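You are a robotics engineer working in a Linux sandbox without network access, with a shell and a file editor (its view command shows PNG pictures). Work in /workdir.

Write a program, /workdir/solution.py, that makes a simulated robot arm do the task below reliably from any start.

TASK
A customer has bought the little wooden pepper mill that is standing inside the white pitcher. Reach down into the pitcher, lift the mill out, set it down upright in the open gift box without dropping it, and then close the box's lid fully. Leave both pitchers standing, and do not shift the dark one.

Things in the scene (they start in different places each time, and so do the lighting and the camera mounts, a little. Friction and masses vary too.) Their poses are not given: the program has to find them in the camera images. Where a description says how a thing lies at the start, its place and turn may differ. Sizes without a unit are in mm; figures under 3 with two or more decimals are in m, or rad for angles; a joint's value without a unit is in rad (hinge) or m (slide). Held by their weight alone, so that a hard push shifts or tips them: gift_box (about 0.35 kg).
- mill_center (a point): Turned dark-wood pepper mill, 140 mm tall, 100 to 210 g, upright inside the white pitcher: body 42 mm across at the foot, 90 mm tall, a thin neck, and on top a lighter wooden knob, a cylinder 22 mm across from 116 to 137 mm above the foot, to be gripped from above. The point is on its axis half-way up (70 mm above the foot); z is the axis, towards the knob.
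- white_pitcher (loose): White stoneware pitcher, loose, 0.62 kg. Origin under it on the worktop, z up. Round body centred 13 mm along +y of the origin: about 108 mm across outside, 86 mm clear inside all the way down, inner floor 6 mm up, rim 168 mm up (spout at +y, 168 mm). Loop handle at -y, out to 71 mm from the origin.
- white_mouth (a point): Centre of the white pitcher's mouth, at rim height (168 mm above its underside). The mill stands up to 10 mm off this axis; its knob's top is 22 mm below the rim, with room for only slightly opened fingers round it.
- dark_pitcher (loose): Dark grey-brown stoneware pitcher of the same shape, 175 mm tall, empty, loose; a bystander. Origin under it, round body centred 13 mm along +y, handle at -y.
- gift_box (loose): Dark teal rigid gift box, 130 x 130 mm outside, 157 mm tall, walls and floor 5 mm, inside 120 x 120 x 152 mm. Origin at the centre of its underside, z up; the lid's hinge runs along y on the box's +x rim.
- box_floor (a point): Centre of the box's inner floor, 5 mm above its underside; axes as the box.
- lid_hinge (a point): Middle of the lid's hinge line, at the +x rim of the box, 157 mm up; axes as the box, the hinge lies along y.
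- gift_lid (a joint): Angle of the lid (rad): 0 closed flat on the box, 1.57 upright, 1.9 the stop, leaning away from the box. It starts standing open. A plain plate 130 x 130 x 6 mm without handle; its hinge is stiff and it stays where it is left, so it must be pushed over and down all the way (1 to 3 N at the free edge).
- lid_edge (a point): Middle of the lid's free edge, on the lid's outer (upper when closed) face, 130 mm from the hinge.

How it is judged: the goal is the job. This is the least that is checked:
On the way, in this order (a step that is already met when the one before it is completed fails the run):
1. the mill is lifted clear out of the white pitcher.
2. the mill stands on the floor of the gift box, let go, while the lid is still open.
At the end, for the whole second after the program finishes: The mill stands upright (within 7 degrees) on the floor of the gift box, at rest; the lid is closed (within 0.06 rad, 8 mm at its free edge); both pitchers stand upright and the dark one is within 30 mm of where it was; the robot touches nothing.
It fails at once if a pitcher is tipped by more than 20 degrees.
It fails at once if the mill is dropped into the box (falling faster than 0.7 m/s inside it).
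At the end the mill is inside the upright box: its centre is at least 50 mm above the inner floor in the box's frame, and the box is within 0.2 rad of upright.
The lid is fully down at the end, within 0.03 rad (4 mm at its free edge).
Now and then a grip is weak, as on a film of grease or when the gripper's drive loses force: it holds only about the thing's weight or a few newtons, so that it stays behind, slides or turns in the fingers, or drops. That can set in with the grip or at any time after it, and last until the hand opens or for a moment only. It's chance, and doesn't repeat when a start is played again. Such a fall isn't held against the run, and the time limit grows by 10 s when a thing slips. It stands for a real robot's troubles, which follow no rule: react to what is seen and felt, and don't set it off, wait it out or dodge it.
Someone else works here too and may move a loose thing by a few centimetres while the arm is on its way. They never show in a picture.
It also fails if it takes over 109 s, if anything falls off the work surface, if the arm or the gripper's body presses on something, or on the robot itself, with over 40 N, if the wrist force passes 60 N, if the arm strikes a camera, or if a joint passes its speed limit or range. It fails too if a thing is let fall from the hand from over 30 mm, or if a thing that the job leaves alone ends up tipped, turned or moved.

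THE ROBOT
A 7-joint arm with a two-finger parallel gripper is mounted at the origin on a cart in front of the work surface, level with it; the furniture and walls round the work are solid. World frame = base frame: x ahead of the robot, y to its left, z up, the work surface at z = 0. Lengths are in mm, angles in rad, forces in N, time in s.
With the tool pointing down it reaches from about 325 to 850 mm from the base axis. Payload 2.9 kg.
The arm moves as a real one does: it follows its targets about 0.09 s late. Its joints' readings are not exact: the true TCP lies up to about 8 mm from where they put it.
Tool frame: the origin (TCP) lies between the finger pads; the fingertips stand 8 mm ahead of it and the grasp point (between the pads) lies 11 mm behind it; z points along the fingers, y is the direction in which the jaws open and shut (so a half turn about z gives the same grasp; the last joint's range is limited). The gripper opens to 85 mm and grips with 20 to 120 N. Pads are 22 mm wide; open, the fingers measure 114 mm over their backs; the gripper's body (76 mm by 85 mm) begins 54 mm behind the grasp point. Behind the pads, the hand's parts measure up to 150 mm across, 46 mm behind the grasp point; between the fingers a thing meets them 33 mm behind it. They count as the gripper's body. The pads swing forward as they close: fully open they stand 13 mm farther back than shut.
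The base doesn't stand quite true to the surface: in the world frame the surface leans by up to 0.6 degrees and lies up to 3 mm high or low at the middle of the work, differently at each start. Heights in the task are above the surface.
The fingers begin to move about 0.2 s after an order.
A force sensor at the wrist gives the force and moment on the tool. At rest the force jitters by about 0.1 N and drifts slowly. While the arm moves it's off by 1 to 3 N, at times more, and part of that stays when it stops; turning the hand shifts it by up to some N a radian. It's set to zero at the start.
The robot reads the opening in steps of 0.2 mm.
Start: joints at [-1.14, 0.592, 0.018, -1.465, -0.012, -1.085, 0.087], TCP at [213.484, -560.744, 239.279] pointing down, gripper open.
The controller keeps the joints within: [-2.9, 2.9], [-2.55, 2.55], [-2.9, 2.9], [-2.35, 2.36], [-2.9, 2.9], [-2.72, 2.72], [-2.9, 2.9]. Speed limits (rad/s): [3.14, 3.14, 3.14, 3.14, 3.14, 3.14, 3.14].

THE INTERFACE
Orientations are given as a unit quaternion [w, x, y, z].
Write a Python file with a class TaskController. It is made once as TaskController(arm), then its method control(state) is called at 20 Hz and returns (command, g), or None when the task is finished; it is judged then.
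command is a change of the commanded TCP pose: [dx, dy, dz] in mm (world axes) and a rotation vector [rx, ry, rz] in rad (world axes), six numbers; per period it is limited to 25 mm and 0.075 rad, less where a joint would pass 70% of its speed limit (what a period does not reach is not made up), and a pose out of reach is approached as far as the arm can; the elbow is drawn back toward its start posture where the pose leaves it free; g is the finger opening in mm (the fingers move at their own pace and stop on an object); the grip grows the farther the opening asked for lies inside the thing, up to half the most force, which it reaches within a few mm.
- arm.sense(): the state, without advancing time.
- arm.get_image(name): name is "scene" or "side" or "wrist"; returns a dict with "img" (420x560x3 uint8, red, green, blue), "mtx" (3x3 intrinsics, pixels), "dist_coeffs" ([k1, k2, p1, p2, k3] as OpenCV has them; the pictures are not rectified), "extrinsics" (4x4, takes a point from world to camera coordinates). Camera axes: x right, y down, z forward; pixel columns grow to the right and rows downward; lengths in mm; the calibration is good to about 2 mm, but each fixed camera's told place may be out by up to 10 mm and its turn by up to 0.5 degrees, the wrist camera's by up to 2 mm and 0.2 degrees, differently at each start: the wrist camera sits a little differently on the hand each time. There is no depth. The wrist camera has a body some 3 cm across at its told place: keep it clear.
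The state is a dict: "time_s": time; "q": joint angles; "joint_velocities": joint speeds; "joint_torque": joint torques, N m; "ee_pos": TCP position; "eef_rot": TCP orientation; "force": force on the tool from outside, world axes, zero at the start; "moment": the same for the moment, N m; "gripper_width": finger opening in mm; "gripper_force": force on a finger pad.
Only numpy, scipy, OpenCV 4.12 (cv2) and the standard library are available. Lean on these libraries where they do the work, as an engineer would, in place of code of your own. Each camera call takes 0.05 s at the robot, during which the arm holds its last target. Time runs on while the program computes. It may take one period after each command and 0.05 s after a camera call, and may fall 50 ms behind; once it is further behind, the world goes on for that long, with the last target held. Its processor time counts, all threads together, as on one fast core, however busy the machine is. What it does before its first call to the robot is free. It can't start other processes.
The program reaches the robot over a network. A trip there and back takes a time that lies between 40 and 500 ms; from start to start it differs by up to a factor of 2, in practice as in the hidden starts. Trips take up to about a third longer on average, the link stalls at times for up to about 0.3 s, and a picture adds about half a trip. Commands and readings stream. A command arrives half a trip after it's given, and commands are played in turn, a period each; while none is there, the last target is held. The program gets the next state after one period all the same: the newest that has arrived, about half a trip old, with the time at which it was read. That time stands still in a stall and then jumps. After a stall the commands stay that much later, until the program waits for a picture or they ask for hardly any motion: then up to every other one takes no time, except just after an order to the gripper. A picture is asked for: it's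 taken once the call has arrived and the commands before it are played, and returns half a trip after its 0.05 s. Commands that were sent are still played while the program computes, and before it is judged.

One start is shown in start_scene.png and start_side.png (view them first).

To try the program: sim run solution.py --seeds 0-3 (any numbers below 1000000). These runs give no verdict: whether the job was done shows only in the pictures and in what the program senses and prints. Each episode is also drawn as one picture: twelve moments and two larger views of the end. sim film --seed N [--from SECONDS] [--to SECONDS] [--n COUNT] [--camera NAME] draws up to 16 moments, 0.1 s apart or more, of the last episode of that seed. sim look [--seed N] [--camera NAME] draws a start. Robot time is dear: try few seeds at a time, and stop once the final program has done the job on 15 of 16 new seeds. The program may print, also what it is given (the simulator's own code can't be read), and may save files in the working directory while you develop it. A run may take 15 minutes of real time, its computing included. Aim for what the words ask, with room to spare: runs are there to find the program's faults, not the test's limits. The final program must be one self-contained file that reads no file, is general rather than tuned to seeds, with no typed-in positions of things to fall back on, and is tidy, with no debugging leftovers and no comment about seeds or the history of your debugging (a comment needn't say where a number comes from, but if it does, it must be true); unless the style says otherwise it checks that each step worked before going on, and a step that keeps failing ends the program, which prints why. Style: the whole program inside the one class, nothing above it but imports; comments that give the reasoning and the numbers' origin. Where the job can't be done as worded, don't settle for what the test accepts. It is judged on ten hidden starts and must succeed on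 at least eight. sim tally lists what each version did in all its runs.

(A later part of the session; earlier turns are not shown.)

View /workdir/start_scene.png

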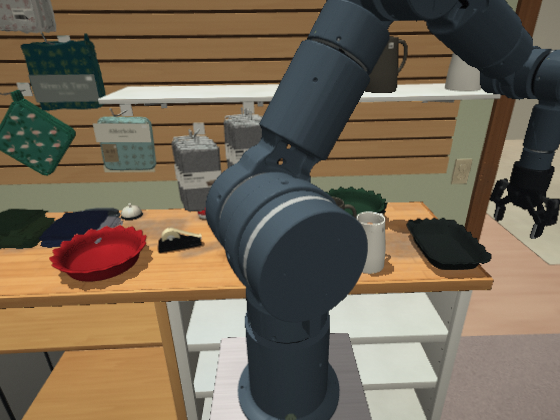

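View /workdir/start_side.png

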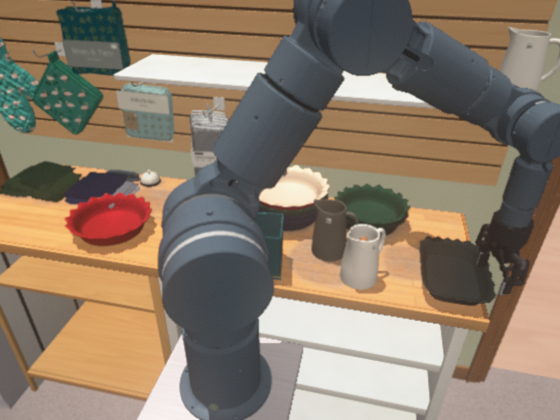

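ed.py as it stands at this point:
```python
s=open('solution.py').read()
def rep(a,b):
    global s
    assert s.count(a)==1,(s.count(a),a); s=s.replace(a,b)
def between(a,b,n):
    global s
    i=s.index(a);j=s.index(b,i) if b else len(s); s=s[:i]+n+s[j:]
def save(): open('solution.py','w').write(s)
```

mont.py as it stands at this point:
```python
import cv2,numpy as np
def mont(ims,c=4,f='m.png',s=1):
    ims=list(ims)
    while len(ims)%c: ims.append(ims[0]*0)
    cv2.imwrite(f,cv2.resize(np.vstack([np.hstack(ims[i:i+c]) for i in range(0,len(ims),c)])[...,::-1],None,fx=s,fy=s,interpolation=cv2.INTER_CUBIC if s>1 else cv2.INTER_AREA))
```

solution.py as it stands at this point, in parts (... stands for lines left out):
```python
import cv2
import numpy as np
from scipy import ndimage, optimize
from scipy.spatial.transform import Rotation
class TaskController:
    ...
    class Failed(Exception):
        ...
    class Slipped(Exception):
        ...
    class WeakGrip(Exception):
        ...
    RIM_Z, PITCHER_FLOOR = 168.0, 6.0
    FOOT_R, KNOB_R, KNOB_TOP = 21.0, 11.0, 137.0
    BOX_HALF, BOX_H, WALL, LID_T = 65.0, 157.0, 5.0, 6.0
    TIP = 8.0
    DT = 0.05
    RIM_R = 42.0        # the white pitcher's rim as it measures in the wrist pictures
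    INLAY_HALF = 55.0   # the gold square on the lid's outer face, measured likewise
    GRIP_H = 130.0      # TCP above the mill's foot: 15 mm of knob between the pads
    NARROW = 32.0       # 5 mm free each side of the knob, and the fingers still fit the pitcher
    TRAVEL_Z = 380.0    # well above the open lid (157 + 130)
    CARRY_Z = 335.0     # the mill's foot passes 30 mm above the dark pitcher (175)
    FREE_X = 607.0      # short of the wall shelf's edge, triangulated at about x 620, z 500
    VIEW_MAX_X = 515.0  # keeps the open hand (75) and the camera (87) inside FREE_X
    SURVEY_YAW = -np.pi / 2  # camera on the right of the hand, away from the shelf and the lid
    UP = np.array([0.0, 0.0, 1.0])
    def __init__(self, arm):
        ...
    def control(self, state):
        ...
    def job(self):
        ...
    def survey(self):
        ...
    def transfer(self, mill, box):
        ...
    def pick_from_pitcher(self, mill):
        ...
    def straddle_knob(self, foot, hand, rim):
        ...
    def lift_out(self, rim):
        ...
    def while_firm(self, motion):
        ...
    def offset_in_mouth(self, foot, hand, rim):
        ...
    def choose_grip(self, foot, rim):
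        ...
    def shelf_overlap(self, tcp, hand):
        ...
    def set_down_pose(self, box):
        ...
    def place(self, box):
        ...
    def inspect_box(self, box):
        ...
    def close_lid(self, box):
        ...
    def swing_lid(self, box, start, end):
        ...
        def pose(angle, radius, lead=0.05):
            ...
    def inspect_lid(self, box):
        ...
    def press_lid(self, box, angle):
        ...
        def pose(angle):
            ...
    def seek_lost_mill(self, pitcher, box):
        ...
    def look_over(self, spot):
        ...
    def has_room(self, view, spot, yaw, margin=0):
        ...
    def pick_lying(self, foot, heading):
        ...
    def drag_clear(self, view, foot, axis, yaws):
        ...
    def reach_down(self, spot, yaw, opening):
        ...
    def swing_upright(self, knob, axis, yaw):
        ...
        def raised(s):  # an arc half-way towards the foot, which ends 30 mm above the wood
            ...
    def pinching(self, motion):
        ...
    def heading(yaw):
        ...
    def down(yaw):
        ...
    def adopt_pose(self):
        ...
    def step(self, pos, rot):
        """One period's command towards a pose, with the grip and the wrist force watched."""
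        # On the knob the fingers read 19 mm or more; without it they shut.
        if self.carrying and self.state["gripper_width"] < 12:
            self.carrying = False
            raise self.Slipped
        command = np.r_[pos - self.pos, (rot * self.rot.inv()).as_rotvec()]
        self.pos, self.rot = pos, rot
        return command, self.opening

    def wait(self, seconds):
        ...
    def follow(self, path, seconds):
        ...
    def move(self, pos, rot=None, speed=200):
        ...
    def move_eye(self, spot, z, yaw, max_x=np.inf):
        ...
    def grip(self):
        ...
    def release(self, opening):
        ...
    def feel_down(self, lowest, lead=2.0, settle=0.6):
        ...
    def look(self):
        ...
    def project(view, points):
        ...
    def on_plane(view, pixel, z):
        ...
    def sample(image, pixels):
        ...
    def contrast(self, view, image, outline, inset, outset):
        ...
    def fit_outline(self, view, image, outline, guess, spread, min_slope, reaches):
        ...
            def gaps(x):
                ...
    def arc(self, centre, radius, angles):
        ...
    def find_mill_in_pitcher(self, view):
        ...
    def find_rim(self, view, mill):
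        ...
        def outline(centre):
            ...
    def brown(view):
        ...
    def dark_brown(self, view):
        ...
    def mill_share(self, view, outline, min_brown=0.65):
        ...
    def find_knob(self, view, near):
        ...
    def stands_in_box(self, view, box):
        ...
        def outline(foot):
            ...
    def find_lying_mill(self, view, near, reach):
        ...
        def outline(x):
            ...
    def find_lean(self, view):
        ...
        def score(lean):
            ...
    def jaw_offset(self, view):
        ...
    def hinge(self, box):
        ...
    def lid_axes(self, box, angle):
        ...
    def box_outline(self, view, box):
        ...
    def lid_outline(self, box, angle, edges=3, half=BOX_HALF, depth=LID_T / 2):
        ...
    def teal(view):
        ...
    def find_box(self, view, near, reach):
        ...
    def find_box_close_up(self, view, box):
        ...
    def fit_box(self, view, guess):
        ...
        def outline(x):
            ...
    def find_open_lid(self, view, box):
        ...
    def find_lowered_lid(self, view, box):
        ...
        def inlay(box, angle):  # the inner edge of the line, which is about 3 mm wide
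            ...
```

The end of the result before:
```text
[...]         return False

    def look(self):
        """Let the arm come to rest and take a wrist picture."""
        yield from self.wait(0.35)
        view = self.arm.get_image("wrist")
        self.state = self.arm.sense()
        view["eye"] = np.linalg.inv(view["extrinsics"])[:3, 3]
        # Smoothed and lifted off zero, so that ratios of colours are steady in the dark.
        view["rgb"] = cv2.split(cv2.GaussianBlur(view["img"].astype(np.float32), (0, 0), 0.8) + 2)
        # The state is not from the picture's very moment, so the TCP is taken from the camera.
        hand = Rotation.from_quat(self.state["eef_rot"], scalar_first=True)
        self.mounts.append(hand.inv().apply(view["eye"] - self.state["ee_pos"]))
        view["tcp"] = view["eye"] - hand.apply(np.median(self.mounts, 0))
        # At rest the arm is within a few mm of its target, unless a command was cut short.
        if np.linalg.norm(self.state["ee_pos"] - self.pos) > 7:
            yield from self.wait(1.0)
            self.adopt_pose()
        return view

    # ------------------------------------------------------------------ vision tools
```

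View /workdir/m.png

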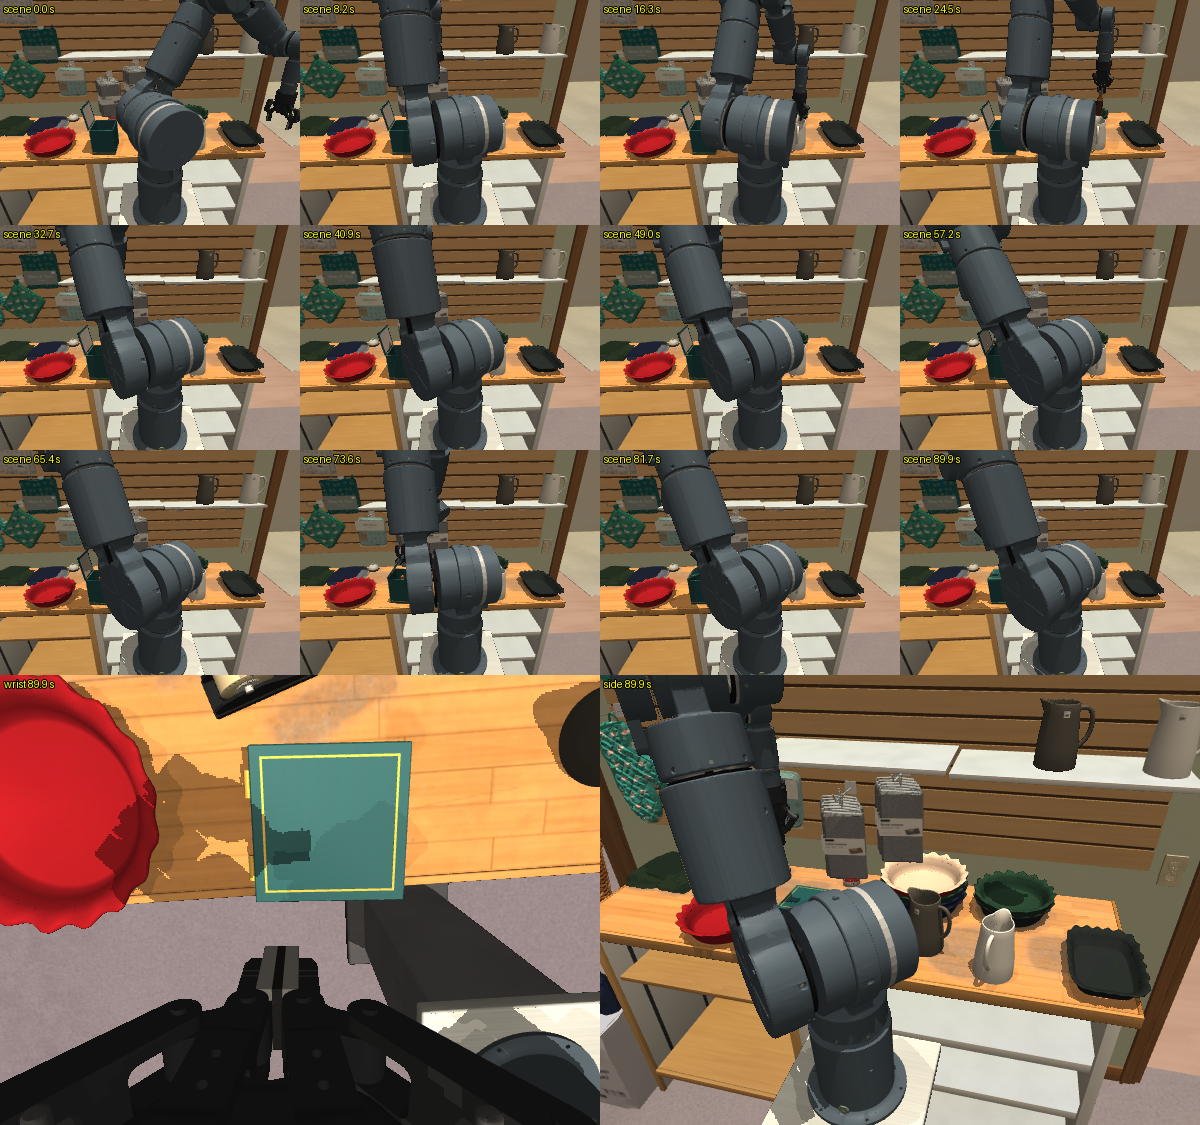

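```bash
cd /workdir; python3 - <<'E'
from ed import *
rep("with the grip and the wrist force watched.","with the grip watched while carrying.")
rep("read 19 mm or more;","read about 19 mm;")
save()
E
cat > ends.py <<'E'
import re,sys;from mont import *
L=[]
for s,f in re.findall(r'seed (\d+) drawn, picture: (\S+)',open('out.txt').read()):
    i=np.ascontiguousarray(cv2.imread(f)[675:,:,::-1]);cv2.putText(i,s,(200,40),0,1.3,(255,255,0),3);L.append(i)
mont(L,2,s=.8)
E
sim run solution.py --seeds 100-107 > out.txt; grep -v drawn out.txt; python3 ends.py
```

View /workdir/m.png

```text
seed 100: ran (66.78 s, 1.04 s of it while the program computed)
  peaks (forces smoothed over 0.04 s; joint_speed as a share of its limit): {'wrist_N': 16.79, 'joint_speed': 0.41}
  printed:
    Done: the mill stands in the box and the lid is down.
seed 101: ran (66.04 s, 1.07 s of it while the program computed)
  peaks (forces smoothed over 0.04 s; joint_speed as a share of its limit): {'wrist_N': 20.83, 'joint_speed': 0.48}
  printed:
    Done: the mill stands in the box and the lid is down.
seed 102: ran (59.2 s, 0.97 s of it while the program computed)
  peaks (forces smoothed over 0.04 s; joint_speed as a share of its limit): {'wrist_N': 24.65, 'joint_speed': 0.38}; upsets: ['gift_box was moved 26 mm at 25.0 s']
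  printed:
    Done: the mill stands in the box and the lid is down.
seed 103: ran (61.35 s, 0.95 s of it while the program computed)
  peaks (forces smoothed over 0.04 s; joint_speed as a share of its limit): {'wrist_N': 19.53, 'joint_speed': 0.39}; upsets: ['gift_box was moved 18 mm at 26.3 s']
  printed:
    Done: the mill stands in the box and the lid is down.
seed 104: ran (62.33 s, 1.1 s of it while the program computed)
  peaks (forces smoothed over 0.04 s; joint_speed as a share of its limit): {'wrist_N': 25.15, 'joint_speed': 0.38}
  printed:
    The grip has weakened: setting the mill back down to grip it anew.
    Done: the mill stands in the box and the lid is down.
seed 105: ran (65.05 s, 1.17 s of it while the program computed)
  peaks (forces smoothed over 0.04 s; joint_speed as a share of its limit): {'wrist_N': 17.82, 'joint_speed': 0.49}; upsets: ['gift_box was moved 29 mm at 29.3 s']
  printed:
    Done: the mill stands in the box and the lid is down.
seed 106: ran (61.58 s, 1.16 s of it while the program computed)
  peaks (forces smoothed over 0.04 s; joint_speed as a share of its limit): {'wrist_N': 21.43, 'joint_speed': 0.4}
  printed:
    Done: the mill stands in the box and the lid is down.
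seed 107: ran (60.06 s, 0.92 s of it while the program computed)
  peaks (forces smoothed over 0.04 s; joint_speed as a share of its limit): {'wrist_N': 30.47, 'joint_speed': 0.5}
  printed:
    Done: the mill stands in the box and the lid is down.
8 run
```

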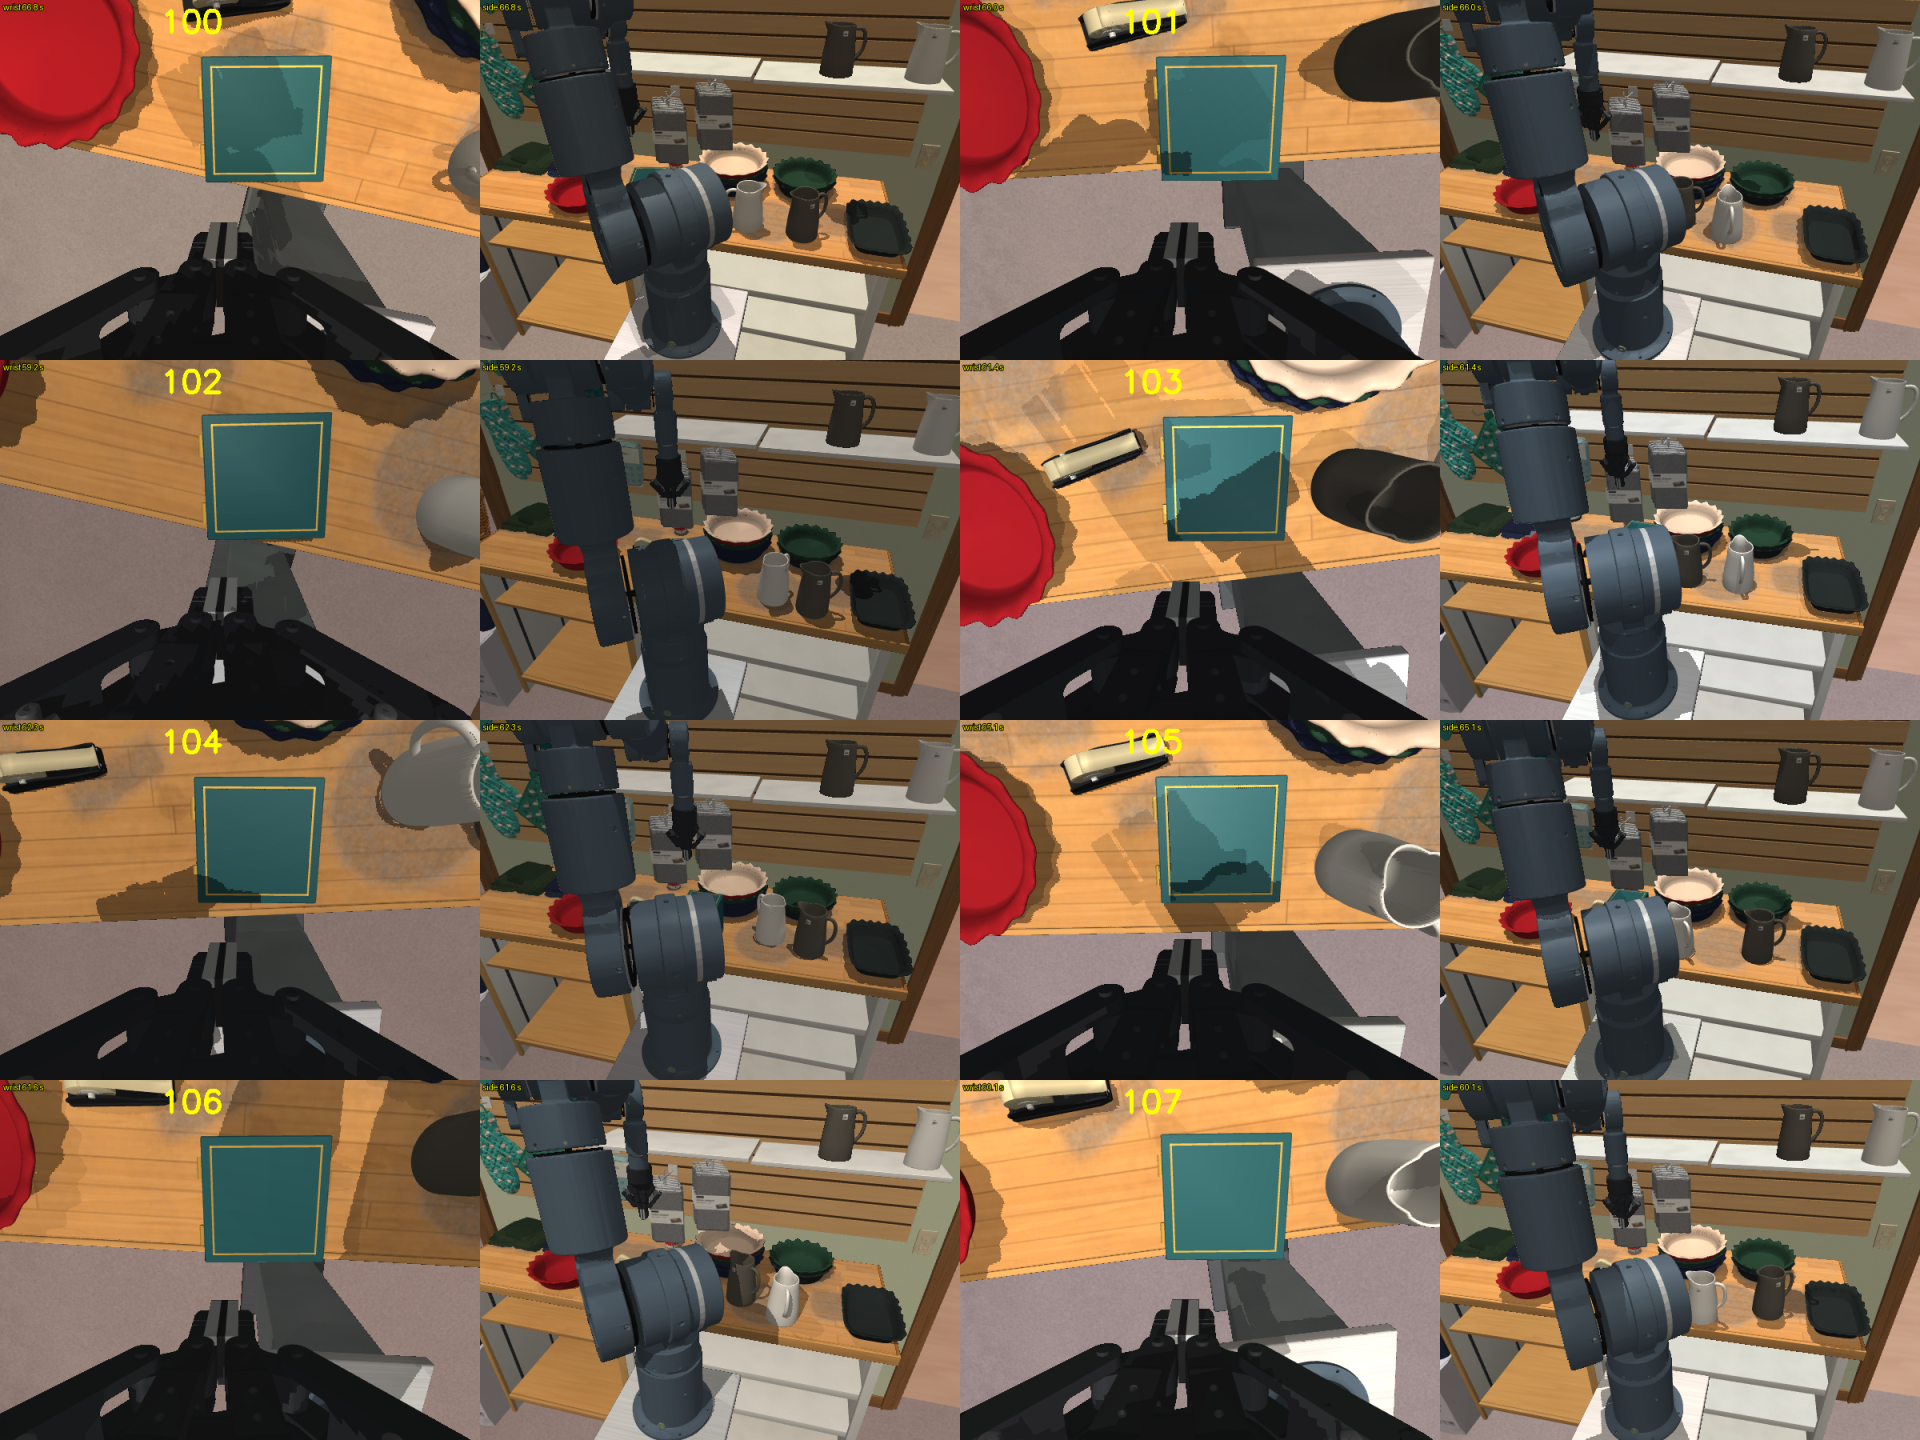

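```bash
cd /workdir; sim run solution.py --seeds 108-115 > out.txt; grep -v -E "drawn|printed" out.txt; python3 ends.py; sim film --seed 107 --from 30 --to 52.5 --n 16 --camera wrist; cp pics/$(ls -t pics | head -1) m2.png
```

View /workdir/m.png

View /workdir/m2.png

```text
seed 108: ran (67.48 s, 1.18 s of it while the program computed)
  peaks (forces smoothed over 0.04 s; joint_speed as a share of its limit): {'wrist_N': 19.63, 'joint_speed': 0.38}; upsets: ['gift_box was moved 27 mm at 32.2 s']
    The grip has weakened: setting the mill back down to grip it anew.
    Done: the mill stands in the box and the lid is down.
seed 109: ran (60.45 s, 1.09 s of it while the program computed)
  peaks (forces smoothed over 0.04 s; joint_speed as a share of its limit): {'wrist_N': 21.33, 'joint_speed': 0.51}
    Done: the mill stands in the box and the lid is down.
seed 110: ran (71.89 s, 1.07 s of it while the program computed)
  peaks (forces smoothed over 0.04 s; joint_speed as a share of its limit): {'wrist_N': 19.86, 'joint_speed': 0.42}
    Done: the mill stands in the box and the lid is down.
seed 111: ran (62.42 s, 1.04 s of it while the program computed)
  peaks (forces smoothed over 0.04 s; joint_speed as a share of its limit): {'wrist_N': 32.22, 'joint_speed': 0.4}
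    Done: the mill stands in the box and the lid is down.
seed 112: ran (71.77 s, 1.13 s of it while the program computed)
  peaks (forces smoothed over 0.04 s; joint_speed as a share of its limit): {'wrist_N': 21.8, 'joint_speed': 0.49}
    The grip has weakened: setting the mill back down to grip it anew.
    Done: the mill stands in the box and the lid is down.
seed 113: ran (58.98 s, 0.98 s of it while the program computed)
  peaks (forces smoothed over 0.04 s; joint_speed as a share of its limit): {'wrist_N': 22.65, 'joint_speed': 0.48}
    Done: the mill stands in the box and the lid is down.
seed 114: ran (56.96 s, 1.0 s of it while the program computed)
  peaks (forces smoothed over 0.04 s; joint_speed as a share of its limit): {'wrist_N': 20.84, 'joint_speed': 0.39}
    Done: the mill stands in the box and the lid is down.
seed 115: ran (70.05 s, 0.94 s of it while the program computed)
  peaks (forces smoothed over 0.04 s; joint_speed as a share of its limit): {'wrist_N': 29.14, 'joint_speed': 0.51}
    The grip has weakened: setting the mill back down to grip it anew.
    Done: the mill stands in the box and the lid is down.
8 run
picture: /workdir/pics/part_5_107.png
```

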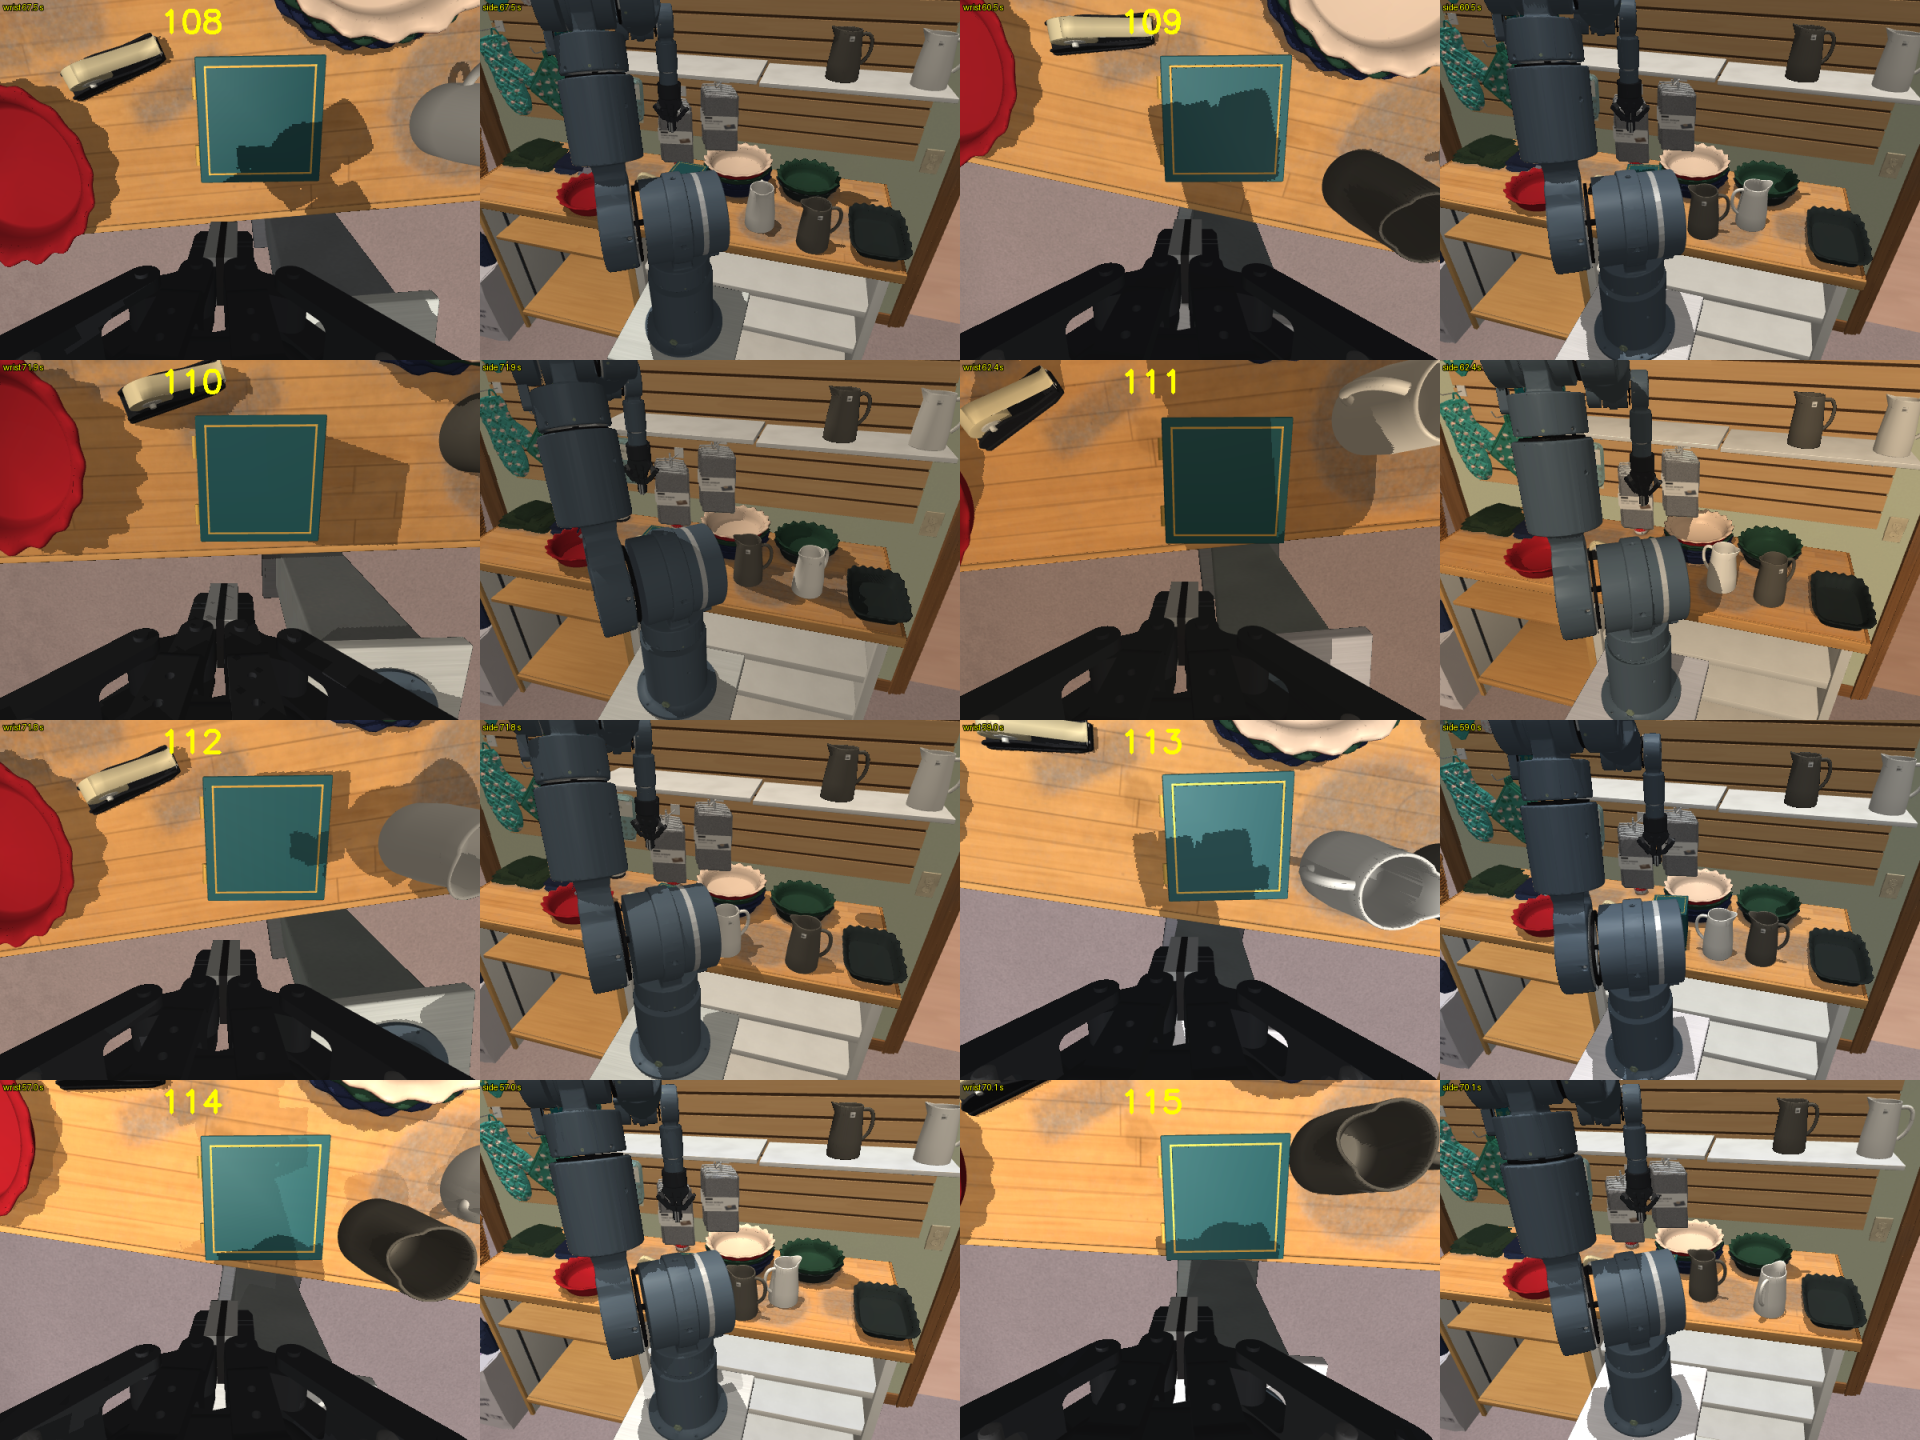

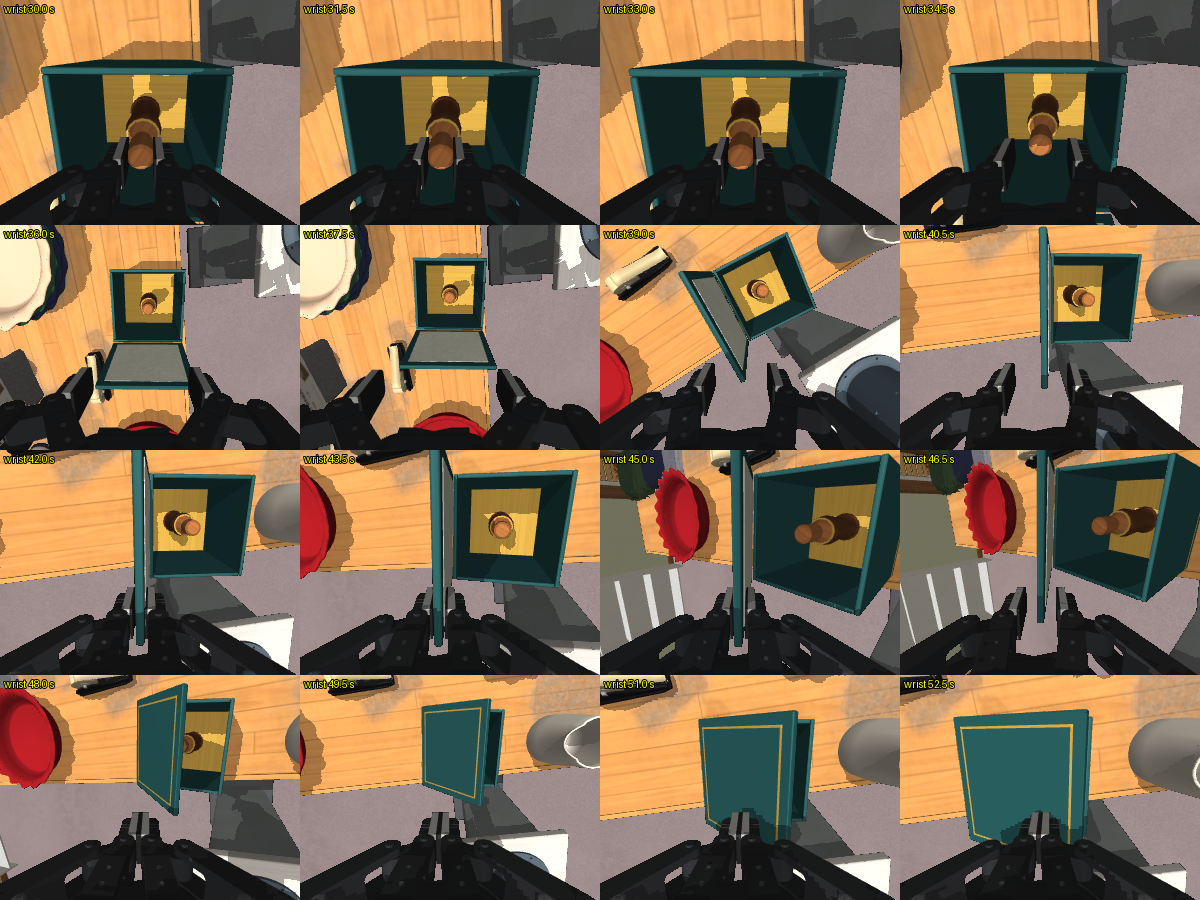

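```bash
cd /workdir; python3 - <<'E'
import subprocess;from mont import *
T=[66.78,66.04,59.2,61.35,62.33,65.05,61.58,60.06,67.48,60.45,71.89,62.42,71.77,58.98,56.96,70.05];L=[]
for k,t in enumerate(T):
    f=subprocess.run(f'sim film --seed {100+k} --from {t-13.9:.1f} --to {t-13.7:.1f} --n 1 --camera wrist',shell=True,capture_output=True,text=True).stdout.split()[-1]
    L.append(cv2.imread(f)[:,:600,::-1])
mont(L,4,s=.7)
E
sim tally; mkdir -p dev; mv *.py *.sh *.txt d m2.png dev/; mv dev/solution.py .; rm -rf __pycache__; ls; grep -n -i -E "seed|debug|open\(|pickle" solution.py; wc -l solution.py
```

View /workdir/m.png

```text
versions 1-7: 20 runs
version 8, dbg.py: 1 runs, on seeds 3; peak wrist force 5 N, highest fall 161 mm, largest shift of a thing to be left alone 0 mm
version 9, dbg.py: 1 runs, on seeds 5; peak wrist force 5 N, highest fall 162 mm, largest shift of a thing to be left alone 0 mm
version 10, dbg.py: 1 runs, on seeds 2; peak wrist force 5 N, highest fall 152 mm, largest shift of a thing to be left alone 0 mm
version 11, dbg.py: 1 runs, on seeds 5; peak wrist force 5 N, highest fall 177 mm, largest shift of a thing to be left alone 0 mm
version 12, dbg.py: 1 runs, on seeds 5; peak wrist force 42 N, highest fall 148 mm, largest shift of a thing to be left alone 0 mm
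version 13, dbg.py: 1 runs, on seeds 3; peak wrist force 17 N, highest fall 0 mm, largest shift of a thing to be left alone 0 mm
version 14, dbg.py: 1 runs, on seeds 2; peak wrist force 15 N, highest fall 0 mm, largest shift of a thing to be left alone 0 mm
version 15, dbg.py: 6 runs, on seeds 10-15; peak wrist force 26 N, highest fall 0 mm, largest shift of a thing to be left alone 0 mm
version 16, p3.py: 1 runs, on seeds 12; peak wrist force 6 N, highest fall 0 mm, largest shift of a thing to be left alone 0 mm
version 17, dbg.py: 1 runs, on seeds 12; peak wrist force 23 N, highest fall 0 mm, largest shift of a thing to be left alone 0 mm
version 18, dbg.py: 1 runs, on seeds 5; peak wrist force 20 N, highest fall 177 mm, largest shift of a thing to be left alone 0 mm
version 19, solution.py as it stands: 16 runs, on seeds 100-115; peak wrist force 32 N, highest fall 0 mm, largest shift of a thing to be left alone 0 mm
dev
m.png
pics
solution.py
start_scene.png
start_side.png
902 solution.py
```

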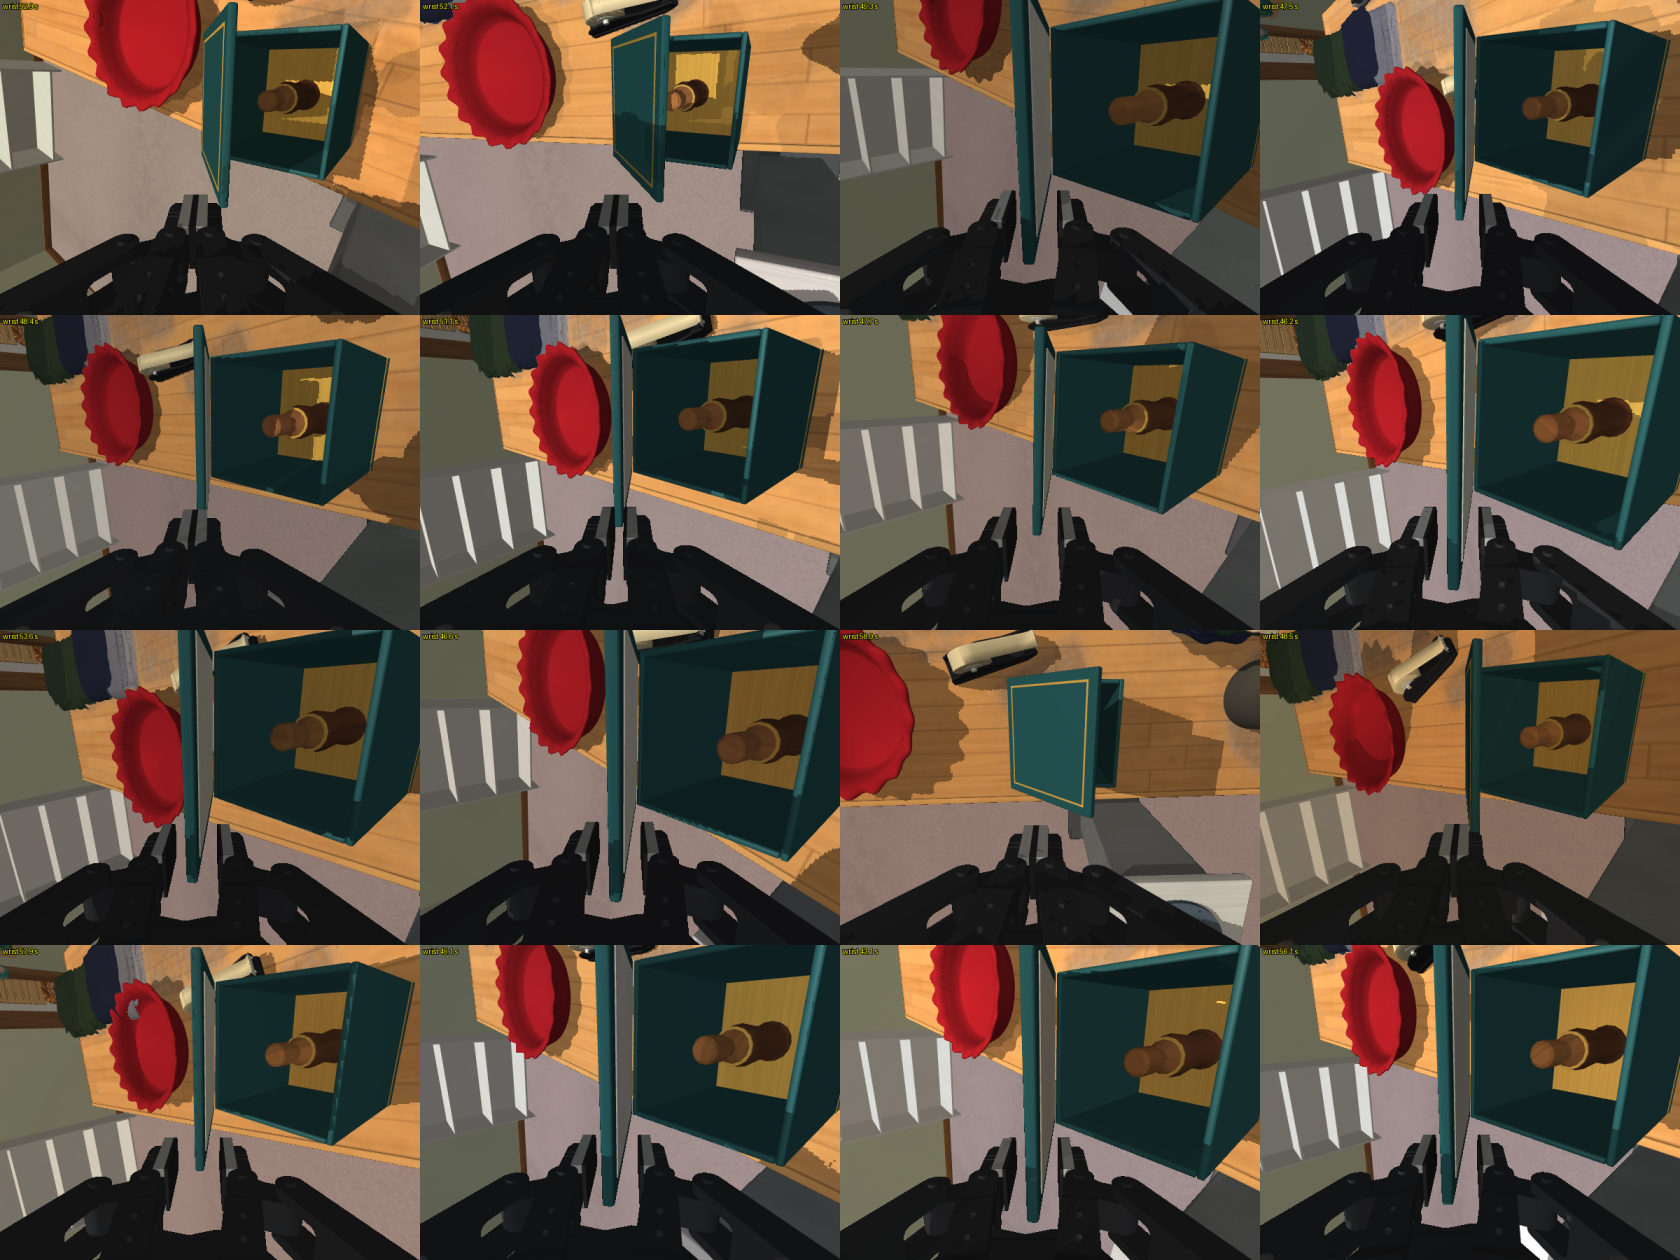

